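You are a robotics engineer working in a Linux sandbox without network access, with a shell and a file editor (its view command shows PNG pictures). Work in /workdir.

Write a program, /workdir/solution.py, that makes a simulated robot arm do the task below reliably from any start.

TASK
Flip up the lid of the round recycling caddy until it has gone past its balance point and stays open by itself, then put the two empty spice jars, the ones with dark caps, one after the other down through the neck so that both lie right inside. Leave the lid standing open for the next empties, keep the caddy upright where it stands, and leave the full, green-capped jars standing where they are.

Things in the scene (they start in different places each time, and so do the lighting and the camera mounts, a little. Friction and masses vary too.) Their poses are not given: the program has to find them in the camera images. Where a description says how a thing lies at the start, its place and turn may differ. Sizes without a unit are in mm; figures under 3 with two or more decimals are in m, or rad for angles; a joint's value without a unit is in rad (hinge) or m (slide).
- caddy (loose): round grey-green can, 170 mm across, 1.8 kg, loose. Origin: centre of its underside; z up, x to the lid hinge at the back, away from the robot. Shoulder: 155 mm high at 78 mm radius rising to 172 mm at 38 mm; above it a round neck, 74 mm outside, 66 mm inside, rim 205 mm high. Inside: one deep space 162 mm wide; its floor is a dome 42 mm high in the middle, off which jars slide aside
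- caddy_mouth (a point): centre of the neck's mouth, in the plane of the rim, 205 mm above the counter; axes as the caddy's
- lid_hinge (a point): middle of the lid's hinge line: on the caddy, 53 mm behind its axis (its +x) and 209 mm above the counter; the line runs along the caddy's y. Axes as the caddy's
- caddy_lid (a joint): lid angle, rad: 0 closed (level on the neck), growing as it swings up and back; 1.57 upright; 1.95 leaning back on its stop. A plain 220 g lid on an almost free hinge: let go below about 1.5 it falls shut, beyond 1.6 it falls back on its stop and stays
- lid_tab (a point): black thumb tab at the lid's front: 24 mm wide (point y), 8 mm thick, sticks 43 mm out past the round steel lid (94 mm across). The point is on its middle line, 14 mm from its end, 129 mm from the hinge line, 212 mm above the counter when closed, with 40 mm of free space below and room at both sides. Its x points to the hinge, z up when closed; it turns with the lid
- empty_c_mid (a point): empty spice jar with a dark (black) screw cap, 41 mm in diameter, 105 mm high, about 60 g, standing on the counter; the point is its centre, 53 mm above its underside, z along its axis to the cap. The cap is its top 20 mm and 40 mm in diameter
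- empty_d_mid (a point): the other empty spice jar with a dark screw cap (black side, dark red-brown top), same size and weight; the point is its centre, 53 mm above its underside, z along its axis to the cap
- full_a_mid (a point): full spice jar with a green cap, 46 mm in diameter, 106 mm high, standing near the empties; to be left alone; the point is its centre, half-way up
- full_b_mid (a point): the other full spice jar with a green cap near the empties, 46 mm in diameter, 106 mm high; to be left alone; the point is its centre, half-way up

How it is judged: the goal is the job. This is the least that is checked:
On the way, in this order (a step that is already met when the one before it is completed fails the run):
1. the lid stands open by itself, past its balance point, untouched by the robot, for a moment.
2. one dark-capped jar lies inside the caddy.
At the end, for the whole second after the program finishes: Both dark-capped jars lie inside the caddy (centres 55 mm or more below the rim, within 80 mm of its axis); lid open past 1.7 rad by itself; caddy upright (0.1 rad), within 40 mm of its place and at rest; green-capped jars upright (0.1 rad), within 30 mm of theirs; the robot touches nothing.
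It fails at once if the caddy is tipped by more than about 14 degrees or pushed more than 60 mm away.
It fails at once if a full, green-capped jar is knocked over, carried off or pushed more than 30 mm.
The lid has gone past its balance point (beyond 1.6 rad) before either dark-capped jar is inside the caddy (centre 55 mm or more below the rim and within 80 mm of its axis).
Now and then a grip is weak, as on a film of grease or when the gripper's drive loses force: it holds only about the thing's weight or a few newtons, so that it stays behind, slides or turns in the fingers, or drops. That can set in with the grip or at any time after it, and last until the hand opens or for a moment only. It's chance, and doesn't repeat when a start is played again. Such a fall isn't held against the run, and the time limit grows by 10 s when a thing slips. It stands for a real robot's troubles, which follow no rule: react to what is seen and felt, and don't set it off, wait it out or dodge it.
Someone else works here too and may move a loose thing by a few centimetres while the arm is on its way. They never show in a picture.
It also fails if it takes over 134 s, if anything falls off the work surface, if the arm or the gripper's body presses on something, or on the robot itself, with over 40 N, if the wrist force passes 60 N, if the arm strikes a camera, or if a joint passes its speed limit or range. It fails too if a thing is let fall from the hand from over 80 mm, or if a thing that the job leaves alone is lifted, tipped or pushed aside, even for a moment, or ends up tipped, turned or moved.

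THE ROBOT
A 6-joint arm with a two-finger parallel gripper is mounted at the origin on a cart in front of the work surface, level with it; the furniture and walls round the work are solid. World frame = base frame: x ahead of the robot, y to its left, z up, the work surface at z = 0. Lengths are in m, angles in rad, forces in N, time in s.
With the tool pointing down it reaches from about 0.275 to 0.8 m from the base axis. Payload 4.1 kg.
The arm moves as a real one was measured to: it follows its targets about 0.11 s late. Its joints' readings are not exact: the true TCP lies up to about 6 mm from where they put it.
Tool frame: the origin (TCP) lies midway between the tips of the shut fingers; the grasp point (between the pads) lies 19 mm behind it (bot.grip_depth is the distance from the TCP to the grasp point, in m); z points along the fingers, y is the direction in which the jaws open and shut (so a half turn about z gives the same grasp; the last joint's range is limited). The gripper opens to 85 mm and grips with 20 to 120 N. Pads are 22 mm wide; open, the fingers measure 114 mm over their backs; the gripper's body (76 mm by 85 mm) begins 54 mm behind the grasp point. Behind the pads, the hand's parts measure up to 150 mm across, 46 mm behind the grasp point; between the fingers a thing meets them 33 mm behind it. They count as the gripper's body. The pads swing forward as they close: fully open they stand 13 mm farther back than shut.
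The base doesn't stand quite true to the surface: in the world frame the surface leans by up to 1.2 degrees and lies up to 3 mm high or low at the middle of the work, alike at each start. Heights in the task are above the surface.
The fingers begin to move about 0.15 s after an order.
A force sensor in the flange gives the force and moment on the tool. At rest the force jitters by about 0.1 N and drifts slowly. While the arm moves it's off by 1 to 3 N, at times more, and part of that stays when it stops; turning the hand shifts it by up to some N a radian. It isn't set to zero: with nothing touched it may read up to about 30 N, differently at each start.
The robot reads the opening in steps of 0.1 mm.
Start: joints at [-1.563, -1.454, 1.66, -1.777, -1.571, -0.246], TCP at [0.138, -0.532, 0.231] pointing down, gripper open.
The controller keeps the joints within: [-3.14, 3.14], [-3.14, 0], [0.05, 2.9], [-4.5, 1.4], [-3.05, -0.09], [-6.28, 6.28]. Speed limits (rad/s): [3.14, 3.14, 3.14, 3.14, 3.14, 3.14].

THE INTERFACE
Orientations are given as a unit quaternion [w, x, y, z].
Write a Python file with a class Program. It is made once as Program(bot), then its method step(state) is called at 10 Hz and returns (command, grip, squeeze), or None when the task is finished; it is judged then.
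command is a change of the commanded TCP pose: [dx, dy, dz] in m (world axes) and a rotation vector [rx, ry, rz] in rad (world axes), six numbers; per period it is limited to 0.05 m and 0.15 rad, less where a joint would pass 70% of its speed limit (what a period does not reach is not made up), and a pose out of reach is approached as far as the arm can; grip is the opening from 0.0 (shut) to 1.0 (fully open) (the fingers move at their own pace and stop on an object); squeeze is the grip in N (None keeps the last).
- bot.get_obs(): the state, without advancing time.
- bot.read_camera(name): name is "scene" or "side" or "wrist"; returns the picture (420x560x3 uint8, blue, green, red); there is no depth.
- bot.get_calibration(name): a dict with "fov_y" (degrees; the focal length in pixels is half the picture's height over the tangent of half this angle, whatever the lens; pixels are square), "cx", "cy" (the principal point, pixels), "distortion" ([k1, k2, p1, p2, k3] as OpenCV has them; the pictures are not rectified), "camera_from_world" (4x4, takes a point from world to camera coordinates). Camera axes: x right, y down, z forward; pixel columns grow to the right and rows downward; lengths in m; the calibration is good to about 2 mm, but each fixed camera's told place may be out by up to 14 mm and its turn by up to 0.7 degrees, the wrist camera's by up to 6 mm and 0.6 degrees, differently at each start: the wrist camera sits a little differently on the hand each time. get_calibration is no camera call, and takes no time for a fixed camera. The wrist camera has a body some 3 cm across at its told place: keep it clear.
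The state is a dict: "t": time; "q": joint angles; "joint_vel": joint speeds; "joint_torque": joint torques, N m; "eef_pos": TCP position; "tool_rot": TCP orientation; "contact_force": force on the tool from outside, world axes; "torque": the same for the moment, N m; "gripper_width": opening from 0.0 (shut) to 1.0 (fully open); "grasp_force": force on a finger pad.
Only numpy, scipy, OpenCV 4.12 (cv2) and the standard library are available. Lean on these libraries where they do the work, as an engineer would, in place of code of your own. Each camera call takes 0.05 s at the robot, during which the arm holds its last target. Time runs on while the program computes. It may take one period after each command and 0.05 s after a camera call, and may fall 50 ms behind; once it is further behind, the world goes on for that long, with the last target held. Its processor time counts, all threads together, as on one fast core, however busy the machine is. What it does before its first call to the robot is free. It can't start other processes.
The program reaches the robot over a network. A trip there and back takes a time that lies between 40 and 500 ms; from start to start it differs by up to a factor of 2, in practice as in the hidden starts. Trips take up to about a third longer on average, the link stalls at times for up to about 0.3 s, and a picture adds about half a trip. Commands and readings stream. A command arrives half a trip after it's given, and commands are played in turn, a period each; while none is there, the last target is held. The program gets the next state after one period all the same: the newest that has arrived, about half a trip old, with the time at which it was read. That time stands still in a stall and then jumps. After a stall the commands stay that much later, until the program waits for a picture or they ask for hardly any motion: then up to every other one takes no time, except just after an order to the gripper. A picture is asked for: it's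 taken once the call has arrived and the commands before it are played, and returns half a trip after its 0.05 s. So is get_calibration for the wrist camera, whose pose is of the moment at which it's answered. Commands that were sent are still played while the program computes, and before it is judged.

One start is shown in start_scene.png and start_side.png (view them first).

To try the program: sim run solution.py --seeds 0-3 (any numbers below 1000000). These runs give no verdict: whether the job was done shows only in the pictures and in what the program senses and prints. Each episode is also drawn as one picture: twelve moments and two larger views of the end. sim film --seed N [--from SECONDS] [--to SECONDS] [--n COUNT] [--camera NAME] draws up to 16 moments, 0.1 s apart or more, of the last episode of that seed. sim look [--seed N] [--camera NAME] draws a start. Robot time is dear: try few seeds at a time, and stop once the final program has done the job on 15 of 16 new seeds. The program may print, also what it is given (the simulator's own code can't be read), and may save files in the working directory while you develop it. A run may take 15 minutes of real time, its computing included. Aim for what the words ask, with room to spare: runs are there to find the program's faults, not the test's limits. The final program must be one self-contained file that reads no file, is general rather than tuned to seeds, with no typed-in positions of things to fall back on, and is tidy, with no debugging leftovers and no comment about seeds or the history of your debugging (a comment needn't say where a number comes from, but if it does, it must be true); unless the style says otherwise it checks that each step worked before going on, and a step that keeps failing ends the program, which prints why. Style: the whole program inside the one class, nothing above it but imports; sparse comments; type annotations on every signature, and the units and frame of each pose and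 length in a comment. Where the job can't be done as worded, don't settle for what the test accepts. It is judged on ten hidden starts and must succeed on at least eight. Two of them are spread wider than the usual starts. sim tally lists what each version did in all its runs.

View /workdir/start_scene.png

View /workdir/start_side.png

```bash
cd /workdir; ls -la; sim --help; sim run --help; sim film --help; sim look --help; nproc; python -V
```

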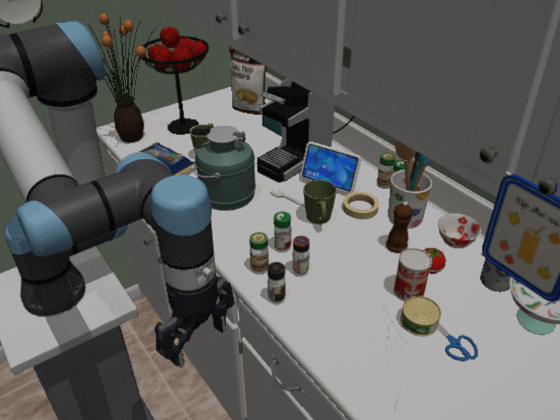

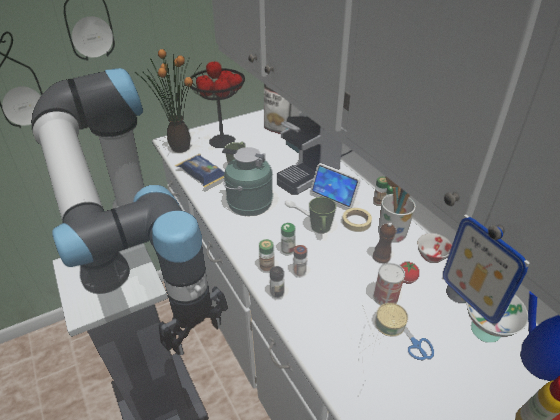

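```text
total 700
drwxr-xr-x  3 agent agent   4096 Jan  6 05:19 .
drwxr-xr-x 23 root  root    4096 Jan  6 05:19 ..
drwxr-xr-x  2 agent agent   4096 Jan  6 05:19 pics
-rw-r--r--  1 agent agent 343832 Jan  1  1970 start_scene.png
-rw-r--r--  1 agent agent 360067 Jan  1  1970 start_side.png
usage: sim [-h] {run,look,film,tally} ...

positional arguments:
  {run,look,film,tally}

options:
  -h, --help            show this help message and exit
usage: sim run [-h] [--seeds SEEDS] [--film] program

positional arguments:
  program

options:
  -h, --help     show this help message and exit
  --seeds SEEDS
  --film
usage: sim film [-h] [--seed SEED] [--from START] [--to STOP] [--n N]
                [--camera CAMERA]

options:
  -h, --help       show this help message and exit
  --seed SEED
  --from START
  --to STOP
  --n N
  --camera CAMERA
usage: sim look [-h] [--seed SEED] [--camera CAMERA]

options:
  -h, --help       show this help message and exit
  --seed SEED
  --camera CAMERA
4
Python 3.13.15
```

```bash
cd /workdir; for s in 0 1 2 3 4 5; do sim look --seed $s; done; sim look --seed 0 --camera wrist; ls pics; sim tally; python -c "import matplotlib" ; pip list 2>/dev/null
```

```text
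picture: /workdir/pics/look_1.png
picture: /workdir/pics/look_2.png
picture: /workdir/pics/look_3.png
picture: /workdir/pics/look_4.png
picture: /workdir/pics/look_5.png
picture: /workdir/pics/look_6.png
picture: /workdir/pics/look_7.png
look_1.png
look_2.png
look_3.png
look_4.png
look_5.png
look_6.png
look_7.png
no runs yet
Traceback (most recent call last):
  File "<string>", line 1, in <module>
    import matplotlib
ModuleNotFoundError: No module named 'matplotlib'
```

```bash
cd /workdir; python -c "
import cv2,numpy as np
ims=[cv2.imread(f'pics/look_{i}.png') for i in range(1,8)]
print([i.shape for i in ims])
cv2.imwrite('m.png',np.vstack([np.hstack(ims[0:3]),np.hstack(ims[3:6])]))
"
```

View /workdir/m.png

View /workdir/pics/look_7.png

```text
[(420, 560, 3), (420, 560, 3), (420, 560, 3), (420, 560, 3), (420, 560, 3), (420, 560, 3), (420, 560, 3)]
```

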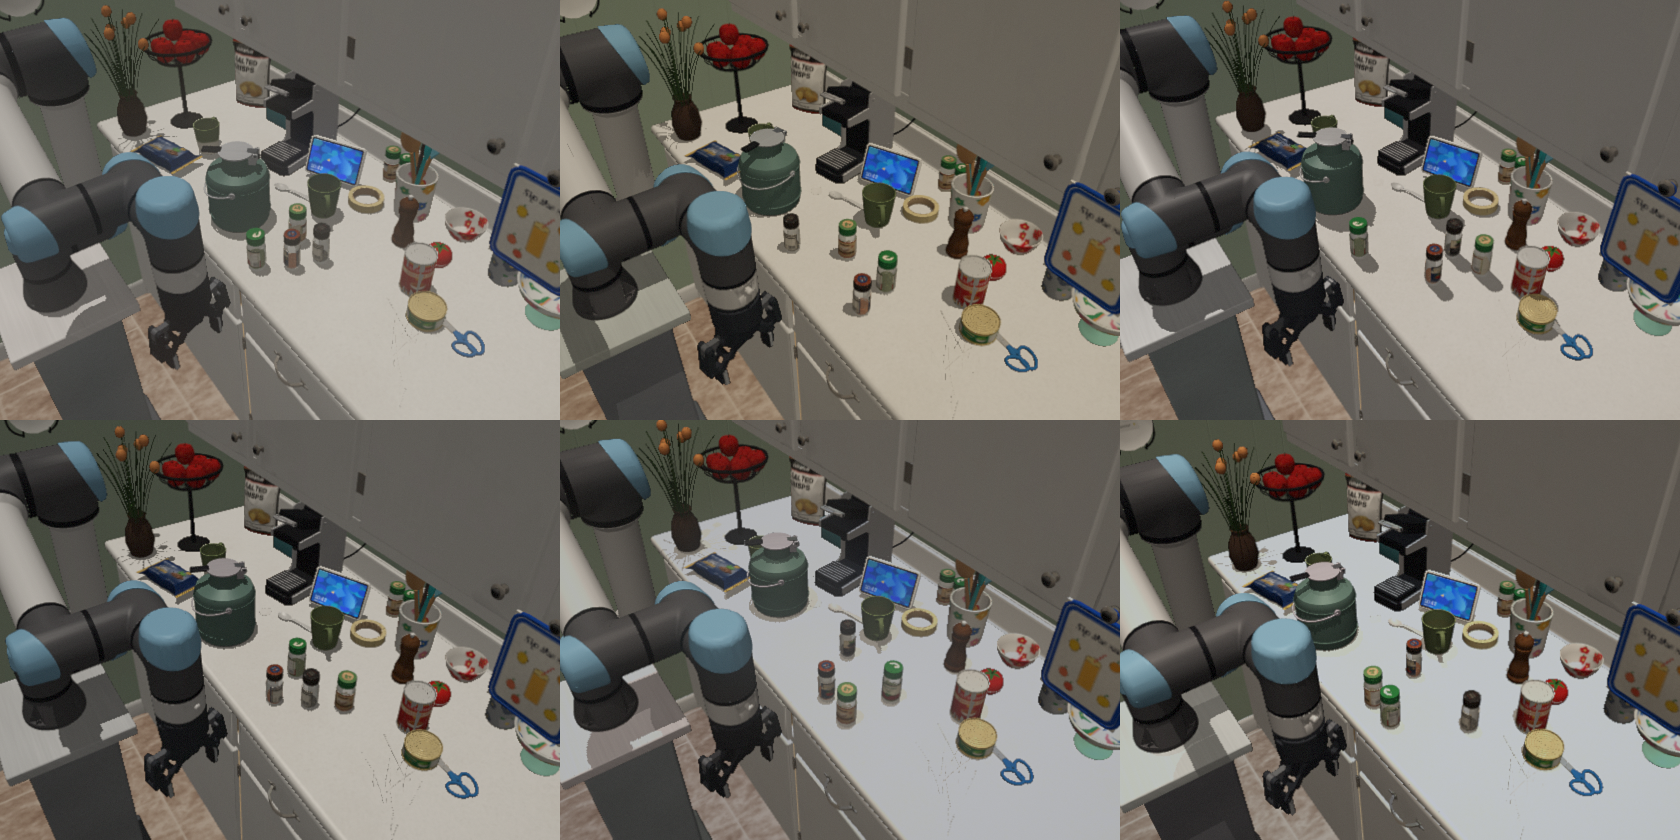

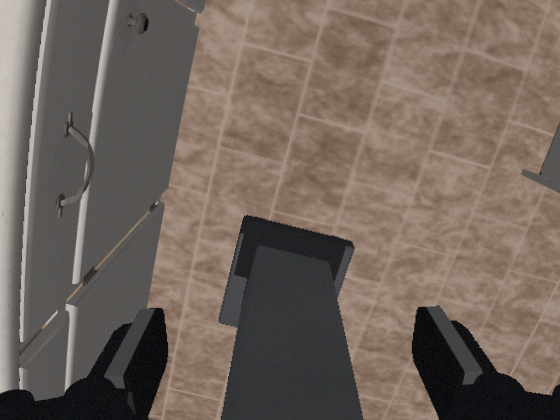

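```bash
cd /workdir; mkdir -p d; cat > probe0.py <<'E'
import numpy as np, cv2, pickle, time
class Program:
    def __init__(s,bot):
        s.bot=bot; np.set_printoptions(precision=4,suppress=True)
        print(bot.grip_depth, [a for a in dir(bot) if not a.startswith('_')])
        print(bot.get_obs())
        o={}
        for n in ('scene','side','wrist'):
            c=bot.get_calibration(n); print(n,c, np.linalg.inv(c['camera_from_world'])); o[n]=(c,bot.read_camera(n)); print(bot.get_obs()['t'])
        o['obs']=bot.get_obs()
        pickle.dump(o,open('/workdir/d/p0.pkl','wb'))
        s.n=0
    def step(s,st):
        s.n+=1
        print(st['t'],st['eef_pos'],st['contact_force'])
        if s.n>3: return None
        return np.zeros(6),1.0,None
E
sim run probe0.py --seeds 0
```

```text
seed 0: ran (3.38 s)
  peaks (forces smoothed over 0.04 s; joint_speed as a share of its limit): {'wrist_N': 0.02, 'joint_speed': 0.0}
  printed:
    0.0187 ['PlanningError', 'get_calibration', 'get_obs', 'grip_depth', 'read_camera']
    {'t': 0.0, 'q': array([-1.5631, -1.4535,  1.66  , -1.7773, -1.5708, -0.2461]), 'joint_vel': array([ 0.0013, -0.0007, -0.0034, -0.0001, -0.0023,  0.    ]), 'joint_torque': array([  0.3583, -27.68  , -22.682 ,  -2.5275,   0.0288,   0.0049]), 'eef_pos': array([ 0.1381, -0.5324,  0.2313]), 'tool_rot': array([-0.    ,  0.7909, -0.6119, -0.    ]), 'contact_force': array([ 2.4932,  4.2541, -7.0914]), 'torque': array([ 0.1442, -0.0169,  0.0412]), 'grasp_force': 0.0, 'gripper_width': 0.9995550351288056}
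    scene {'fov_y': 42.55834577776346, 'cx': 272.4015909526813, 'cy': 202.36686560681784, 'distortion': array([-0.0591,  0.    ,  0.    ,  0.    ,  0.    ]), 'camera_from_world': array([[ 0.8178, -0.5732, -0.0523, -0.5262],
           [-0.3833, -0.4745, -0.7925,  0.2312],
           [ 0.4294,  0.6681, -0.6077,  1.3178],
           [ 0.    ,  0.    ,  0.    ,  1.    ]])} [[ 0.8178 -0.3833  0.4294 -0.047 ]
     [-0.5732 -0.4745  0.6681 -1.0723]
     [-0.0523 -0.7925 -0.6077  0.9564]
     [ 0.      0.      0.      1.    ]]
    0.2667
    side {'fov_y': 51.762157932356104, 'cx': 278.1576665070867, 'cy': 213.44676070904495, 'distortion': array([-0.1145,  0.    ,  0.    ,  0.    ,  0.    ]), 'camera_from_world': array([[ 0.8575, -0.5124, -0.0455, -0.5379],
           [-0.3597, -0.5339, -0.7652,  0.2003],
           [ 0.3678,  0.6726, -0.6421,  1.3209],
           [ 0.    ,  0.    ,  0.    ,  1.    ]])} [[ 0.8575 -0.3597  0.3678  0.0474]
     [-0.5124 -0.5339  0.6726 -1.0571]
     [-0.0455 -0.7652 -0.6421  0.977 ]
     [ 0.      0.      0.      1.    ]]
    0.75
    wrist {'fov_y': 51.21856823322912, 'cx': 280.42897907946224, 'cy': 211.95082666849694, 'distortion': array([-0.1223,  0.    ,  0.    ,  0.    ,  0.    ]), 'camera_from_world': array([[-0.9683, -0.2499,  0.0001,  0.0017],
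           [-0.2367,  0.9172,  0.3204,  0.4787],
           [-0.0802,  0.3102, -0.9473,  0.5574],
           [ 0.    ,  0.    ,  0.    ,  1.    ]])} [[-0.9683 -0.2367 -0.0802  0.1597]
     [-0.2499  0.9172  0.3102 -0.6116]
     [ 0.0001  0.3204 -0.9473  0.3746]
     [ 0.      0.      0.      1.    ]]
    1.4917
    1.4917 [ 0.1381 -0.5324  0.2313] [ 2.4797  4.1188 -7.2185]
    1.5833 [ 0.1381 -0.5324  0.2313] [ 2.8129  4.4292 -6.9743]
    1.6917 [ 0.1381 -0.5324  0.2313] [ 2.5838  4.2584 -7.3382]
    1.8 [ 0.1381 -0.5324  0.2313] [ 2.7071  4.2399 -7.0582]
seed 0 drawn, picture: /workdir/pics/film_1_0.png
1 run
```

```bash
cd /workdir; cat > u.py <<'E'
import numpy as np, cv2, pickle
np.set_printoptions(precision=4,suppress=True,linewidth=160)
def K(c):
    f=210/np.tan(np.radians(c['fov_y'])/2); return np.array([[f,0,c['cx']],[0,f,c['cy']],[0,0,1]])
def proj(c,P):
    T=c['camera_from_world']; P=np.asarray(P,float).reshape(-1,3)
    return cv2.projectPoints(P,cv2.Rodrigues(T[:3,:3])[0],T[:3,3],K(c),np.array(c['distortion']))[0].reshape(-1,2)
def back(c,uv,z):
    T=np.linalg.inv(c['camera_from_world']); n=cv2.undistortPoints(np.asarray(uv,float).reshape(-1,1,2),K(c),np.array(c['distortion'])).reshape(-1,2)
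    d=np.c_[n,np.ones(len(n))]@T[:3,:3].T; return T[:3,3]+d*((z-T[2,3])/d[:,2])[:,None]
E
python -c "
from u import *
o=pickle.load(open('d/p0.pkl','rb'))
c,im=o['scene']
big=cv2.resize(im,None,fx=3,fy=3,interpolation=cv2.INTER_CUBIC)
cv2.imwrite('m0.png',big)
for x in np.arange(.2,1.01,.1):
  for y in np.arange(-.6,.7,.1):
    p=proj(c,[x,y,0])[0]*3+1
    cv2.circle(big,tuple(p.astype(int)),3,(0,0,255),-1);cv2.putText(big,'%.0f,%.0f'%(x*10,y*10),tuple(p.astype(int)),0,.45,(255,0,0),1)
cv2.imwrite('m.png',big)
"
```

View /workdir/m.png

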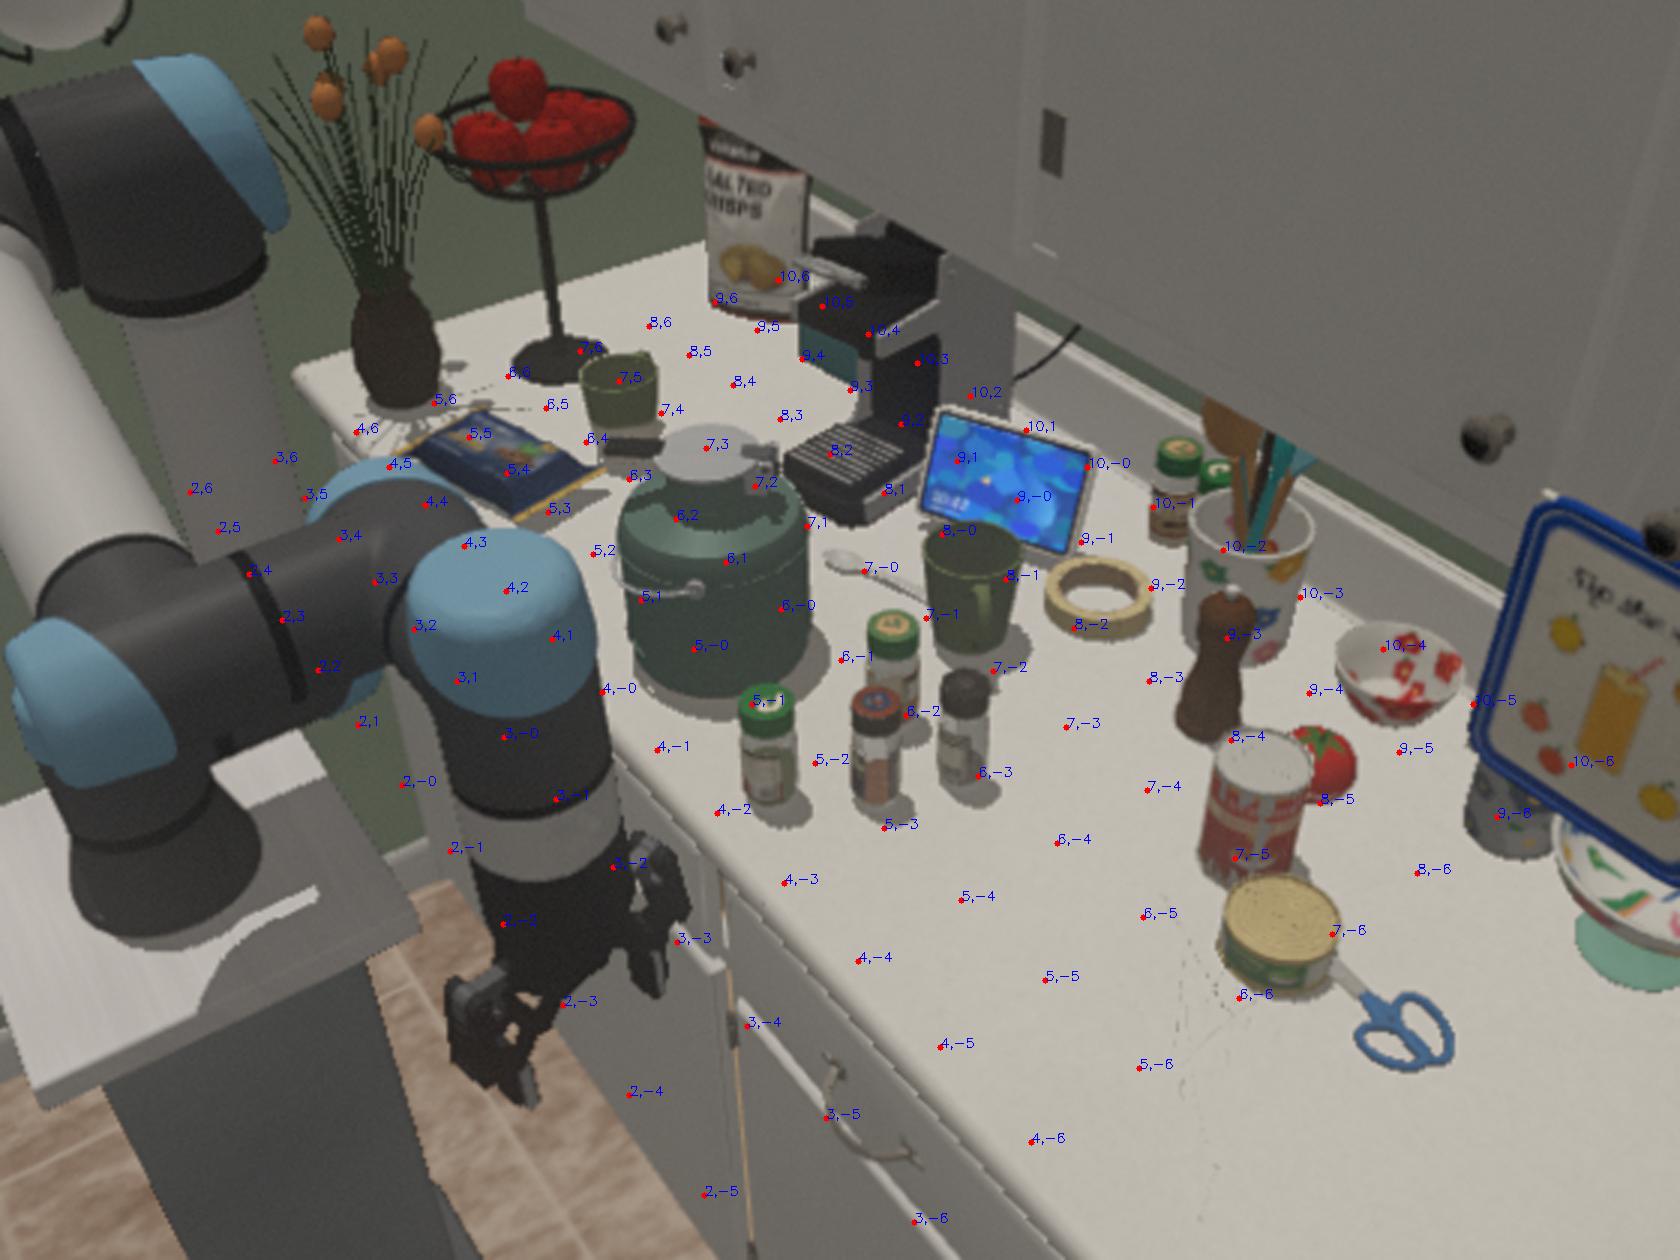

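```bash
cd /workdir; cat > base.py <<'E'
import numpy as np, cv2, pickle, time, os
from scipy.spatial.transform import Rotation as Rot
def R(yaw,tilt=0.0):
    # yaw 0: camera on robot side; tilt>0 points forward
    return Rot.from_euler('z',yaw)*Rot.from_euler('y',np.pi-tilt)
class Program:
    def __init__(s,bot):
        s.bot=bot; np.set_printoptions(precision=4,suppress=True,linewidth=170)
        s.st=bot.get_obs(); s.p=s.st['eef_pos'].copy(); s.r=Rot.from_quat(s.st['tool_rot'],scalar_first=True)
        s.g=1.0; s.log=[]; s.gen=s.run(); s.tag='%d'%(time.time()*1000%1e9)
    def step(s,st):
        s.st=st
        c=next(s.gen,None)
        if c is None:
            pickle.dump(s.log,open('/workdir/d/%s_%s.pkl'%(NAME,s.tag),'wb')); print(s.tag); return None
        return c,s.g,30
    def move(s,p,r,v=.3,w=1.0):
        p=np.array(p,float); d=p-s.p; rv=(r*s.r.inv()).as_rotvec()
        n=int(max(np.linalg.norm(d)/v,np.linalg.norm(rv)/w)*15+3); u=np.linspace(0,1,n+1); u=np.diff(u*u*(3-2*u))
        for k in u: yield np.r_[d*k,rv*k]
        s.p=p; s.r=r
    def wait(s,n):
        for _ in range(n): yield np.zeros(6)
    def shot(s,names=('wrist',)):
        yield from s.wait(4)
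        for n in names:
            im=s.bot.read_camera(n); c=s.bot.get_calibration(n); o=s.bot.get_obs()
            s.log.append((n,im,c,o))
        print(len(s.log),round(o['t'],2),o['eef_pos']-s.p,o['q'],o['contact_force'],round(o['gripper_width'],3))
E
cat base.py > probe1.py; cat >> probe1.py <<'E'
    def run(s):
        yield from s.shot(('scene','wrist'))
        yield from s.move([.30,-.40,.36],R(np.radians(-150)))
        yield from s.move([.42,-.22,.34],R(np.radians(-40)))
        yield from s.move([.42,-.22,.32],R(0))
        yield from s.shot(('wrist','scene'))
        yield from s.move([.45,.08,.34],R(0))
        yield from s.shot(('wrist','scene'))
        yield from s.move([.53,.08,.30],R(0))
        yield from s.shot()
        yield from s.move([.53,-.22,.2],R(0))
        yield from s.shot()
        if CAB:
            yield from s.move([.52,-.22,.42],R(0,.8))
            yield from s.shot()
            yield from s.move([.52,.0,.42],R(0,.8))
            yield from s.shot()
            yield from s.move([.52,.0,.56],R(0,.9))
            yield from s.shot()
            yield from s.move([.52,-.22,.56],R(0,.9))
            s.g=0
            yield from s.shot(('wrist','scene'))
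NAME='p1';CAB=True
E
sim run probe1.py --seeds 1
cat > mont.py <<'E'
import sys,pickle,cv2,numpy as np
L=pickle.load(open(sys.argv[1],'rb')); ims=[l[1].copy() for l in L]
if len(sys.argv)>2: ims=[ims[int(i)] for i in sys.argv[2].split(',')]
for i,m in enumerate(ims): cv2.putText(m,str(i),(5,20),0,.7,(0,0,255),2)
while len(ims)%3: ims.append(ims[0]*0)
cv2.imwrite('m.png',np.vstack([np.hstack(ims[i:i+3]) for i in range(0,len(ims),3)]))
E
python mont.py d/p1_*.pkl
```

View /workdir/m.png

```text
seed 1: ran (31.93 s)
  peaks (forces smoothed over 0.04 s; joint_speed as a share of its limit): {'wrist_N': 0.92, 'joint_speed': 0.25}
  printed:
    2 1.68 [-0.  0. -0.] [-1.5631 -1.4535  1.66   -1.7773 -1.5708 -0.2461] [ 0.2328 -4.4159 -2.0785] 1.0
    4 10.89 [-0.  0. -0.] [-0.769  -1.6583  1.6404 -1.5529 -1.5708 -3.9106] [-6.599  -1.8451 -1.229 ] 1.0
    6 14.55 [-0.  0. -0.] [-0.1216 -1.6981  1.6245 -1.4972 -1.5708 -3.2632] [-6.7551 -2.3542 -1.6062] 1.0
    7 16.53 [-0.  0. -0.] [-0.1029 -1.5067  1.5417 -1.6058 -1.5708 -3.2445] [-7.3328 -1.6704 -1.9313] 1.0
    8 19.61 [-0.  0. -0.] [-0.6291 -1.3795  1.6555 -1.8469 -1.5708 -3.7707] [-6.5036 -2.4679 -1.6672] 1.0
    9 22.3 [-0. -0. -0.] [-0.946  -1.8314  1.8691 -2.1506 -0.9498 -3.9097] [-7.7695 -1.8839 -5.9319] 1.0
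    10 25.0 [-0.  0. -0.] [-0.4266 -1.9822  2.0089 -2.3505 -1.2695 -3.4482] [-7.915  -2.2717 -5.5814] 1.0
    11 27.27 [-0. -0. -0.] [-0.4535 -1.9815  1.7174 -2.1543 -1.2205 -3.4358] [-7.5514 -2.3562 -7.088 ] 1.0
    13 30.45 [-0.  0. -0.] [-0.9872 -1.8308  1.575  -1.9219 -0.8583 -3.8968] [-7.5447 -1.467  -7.07  ] 0.0
    212964723
seed 1 drawn, picture: /workdir/pics/film_2_1.png
1 run
```

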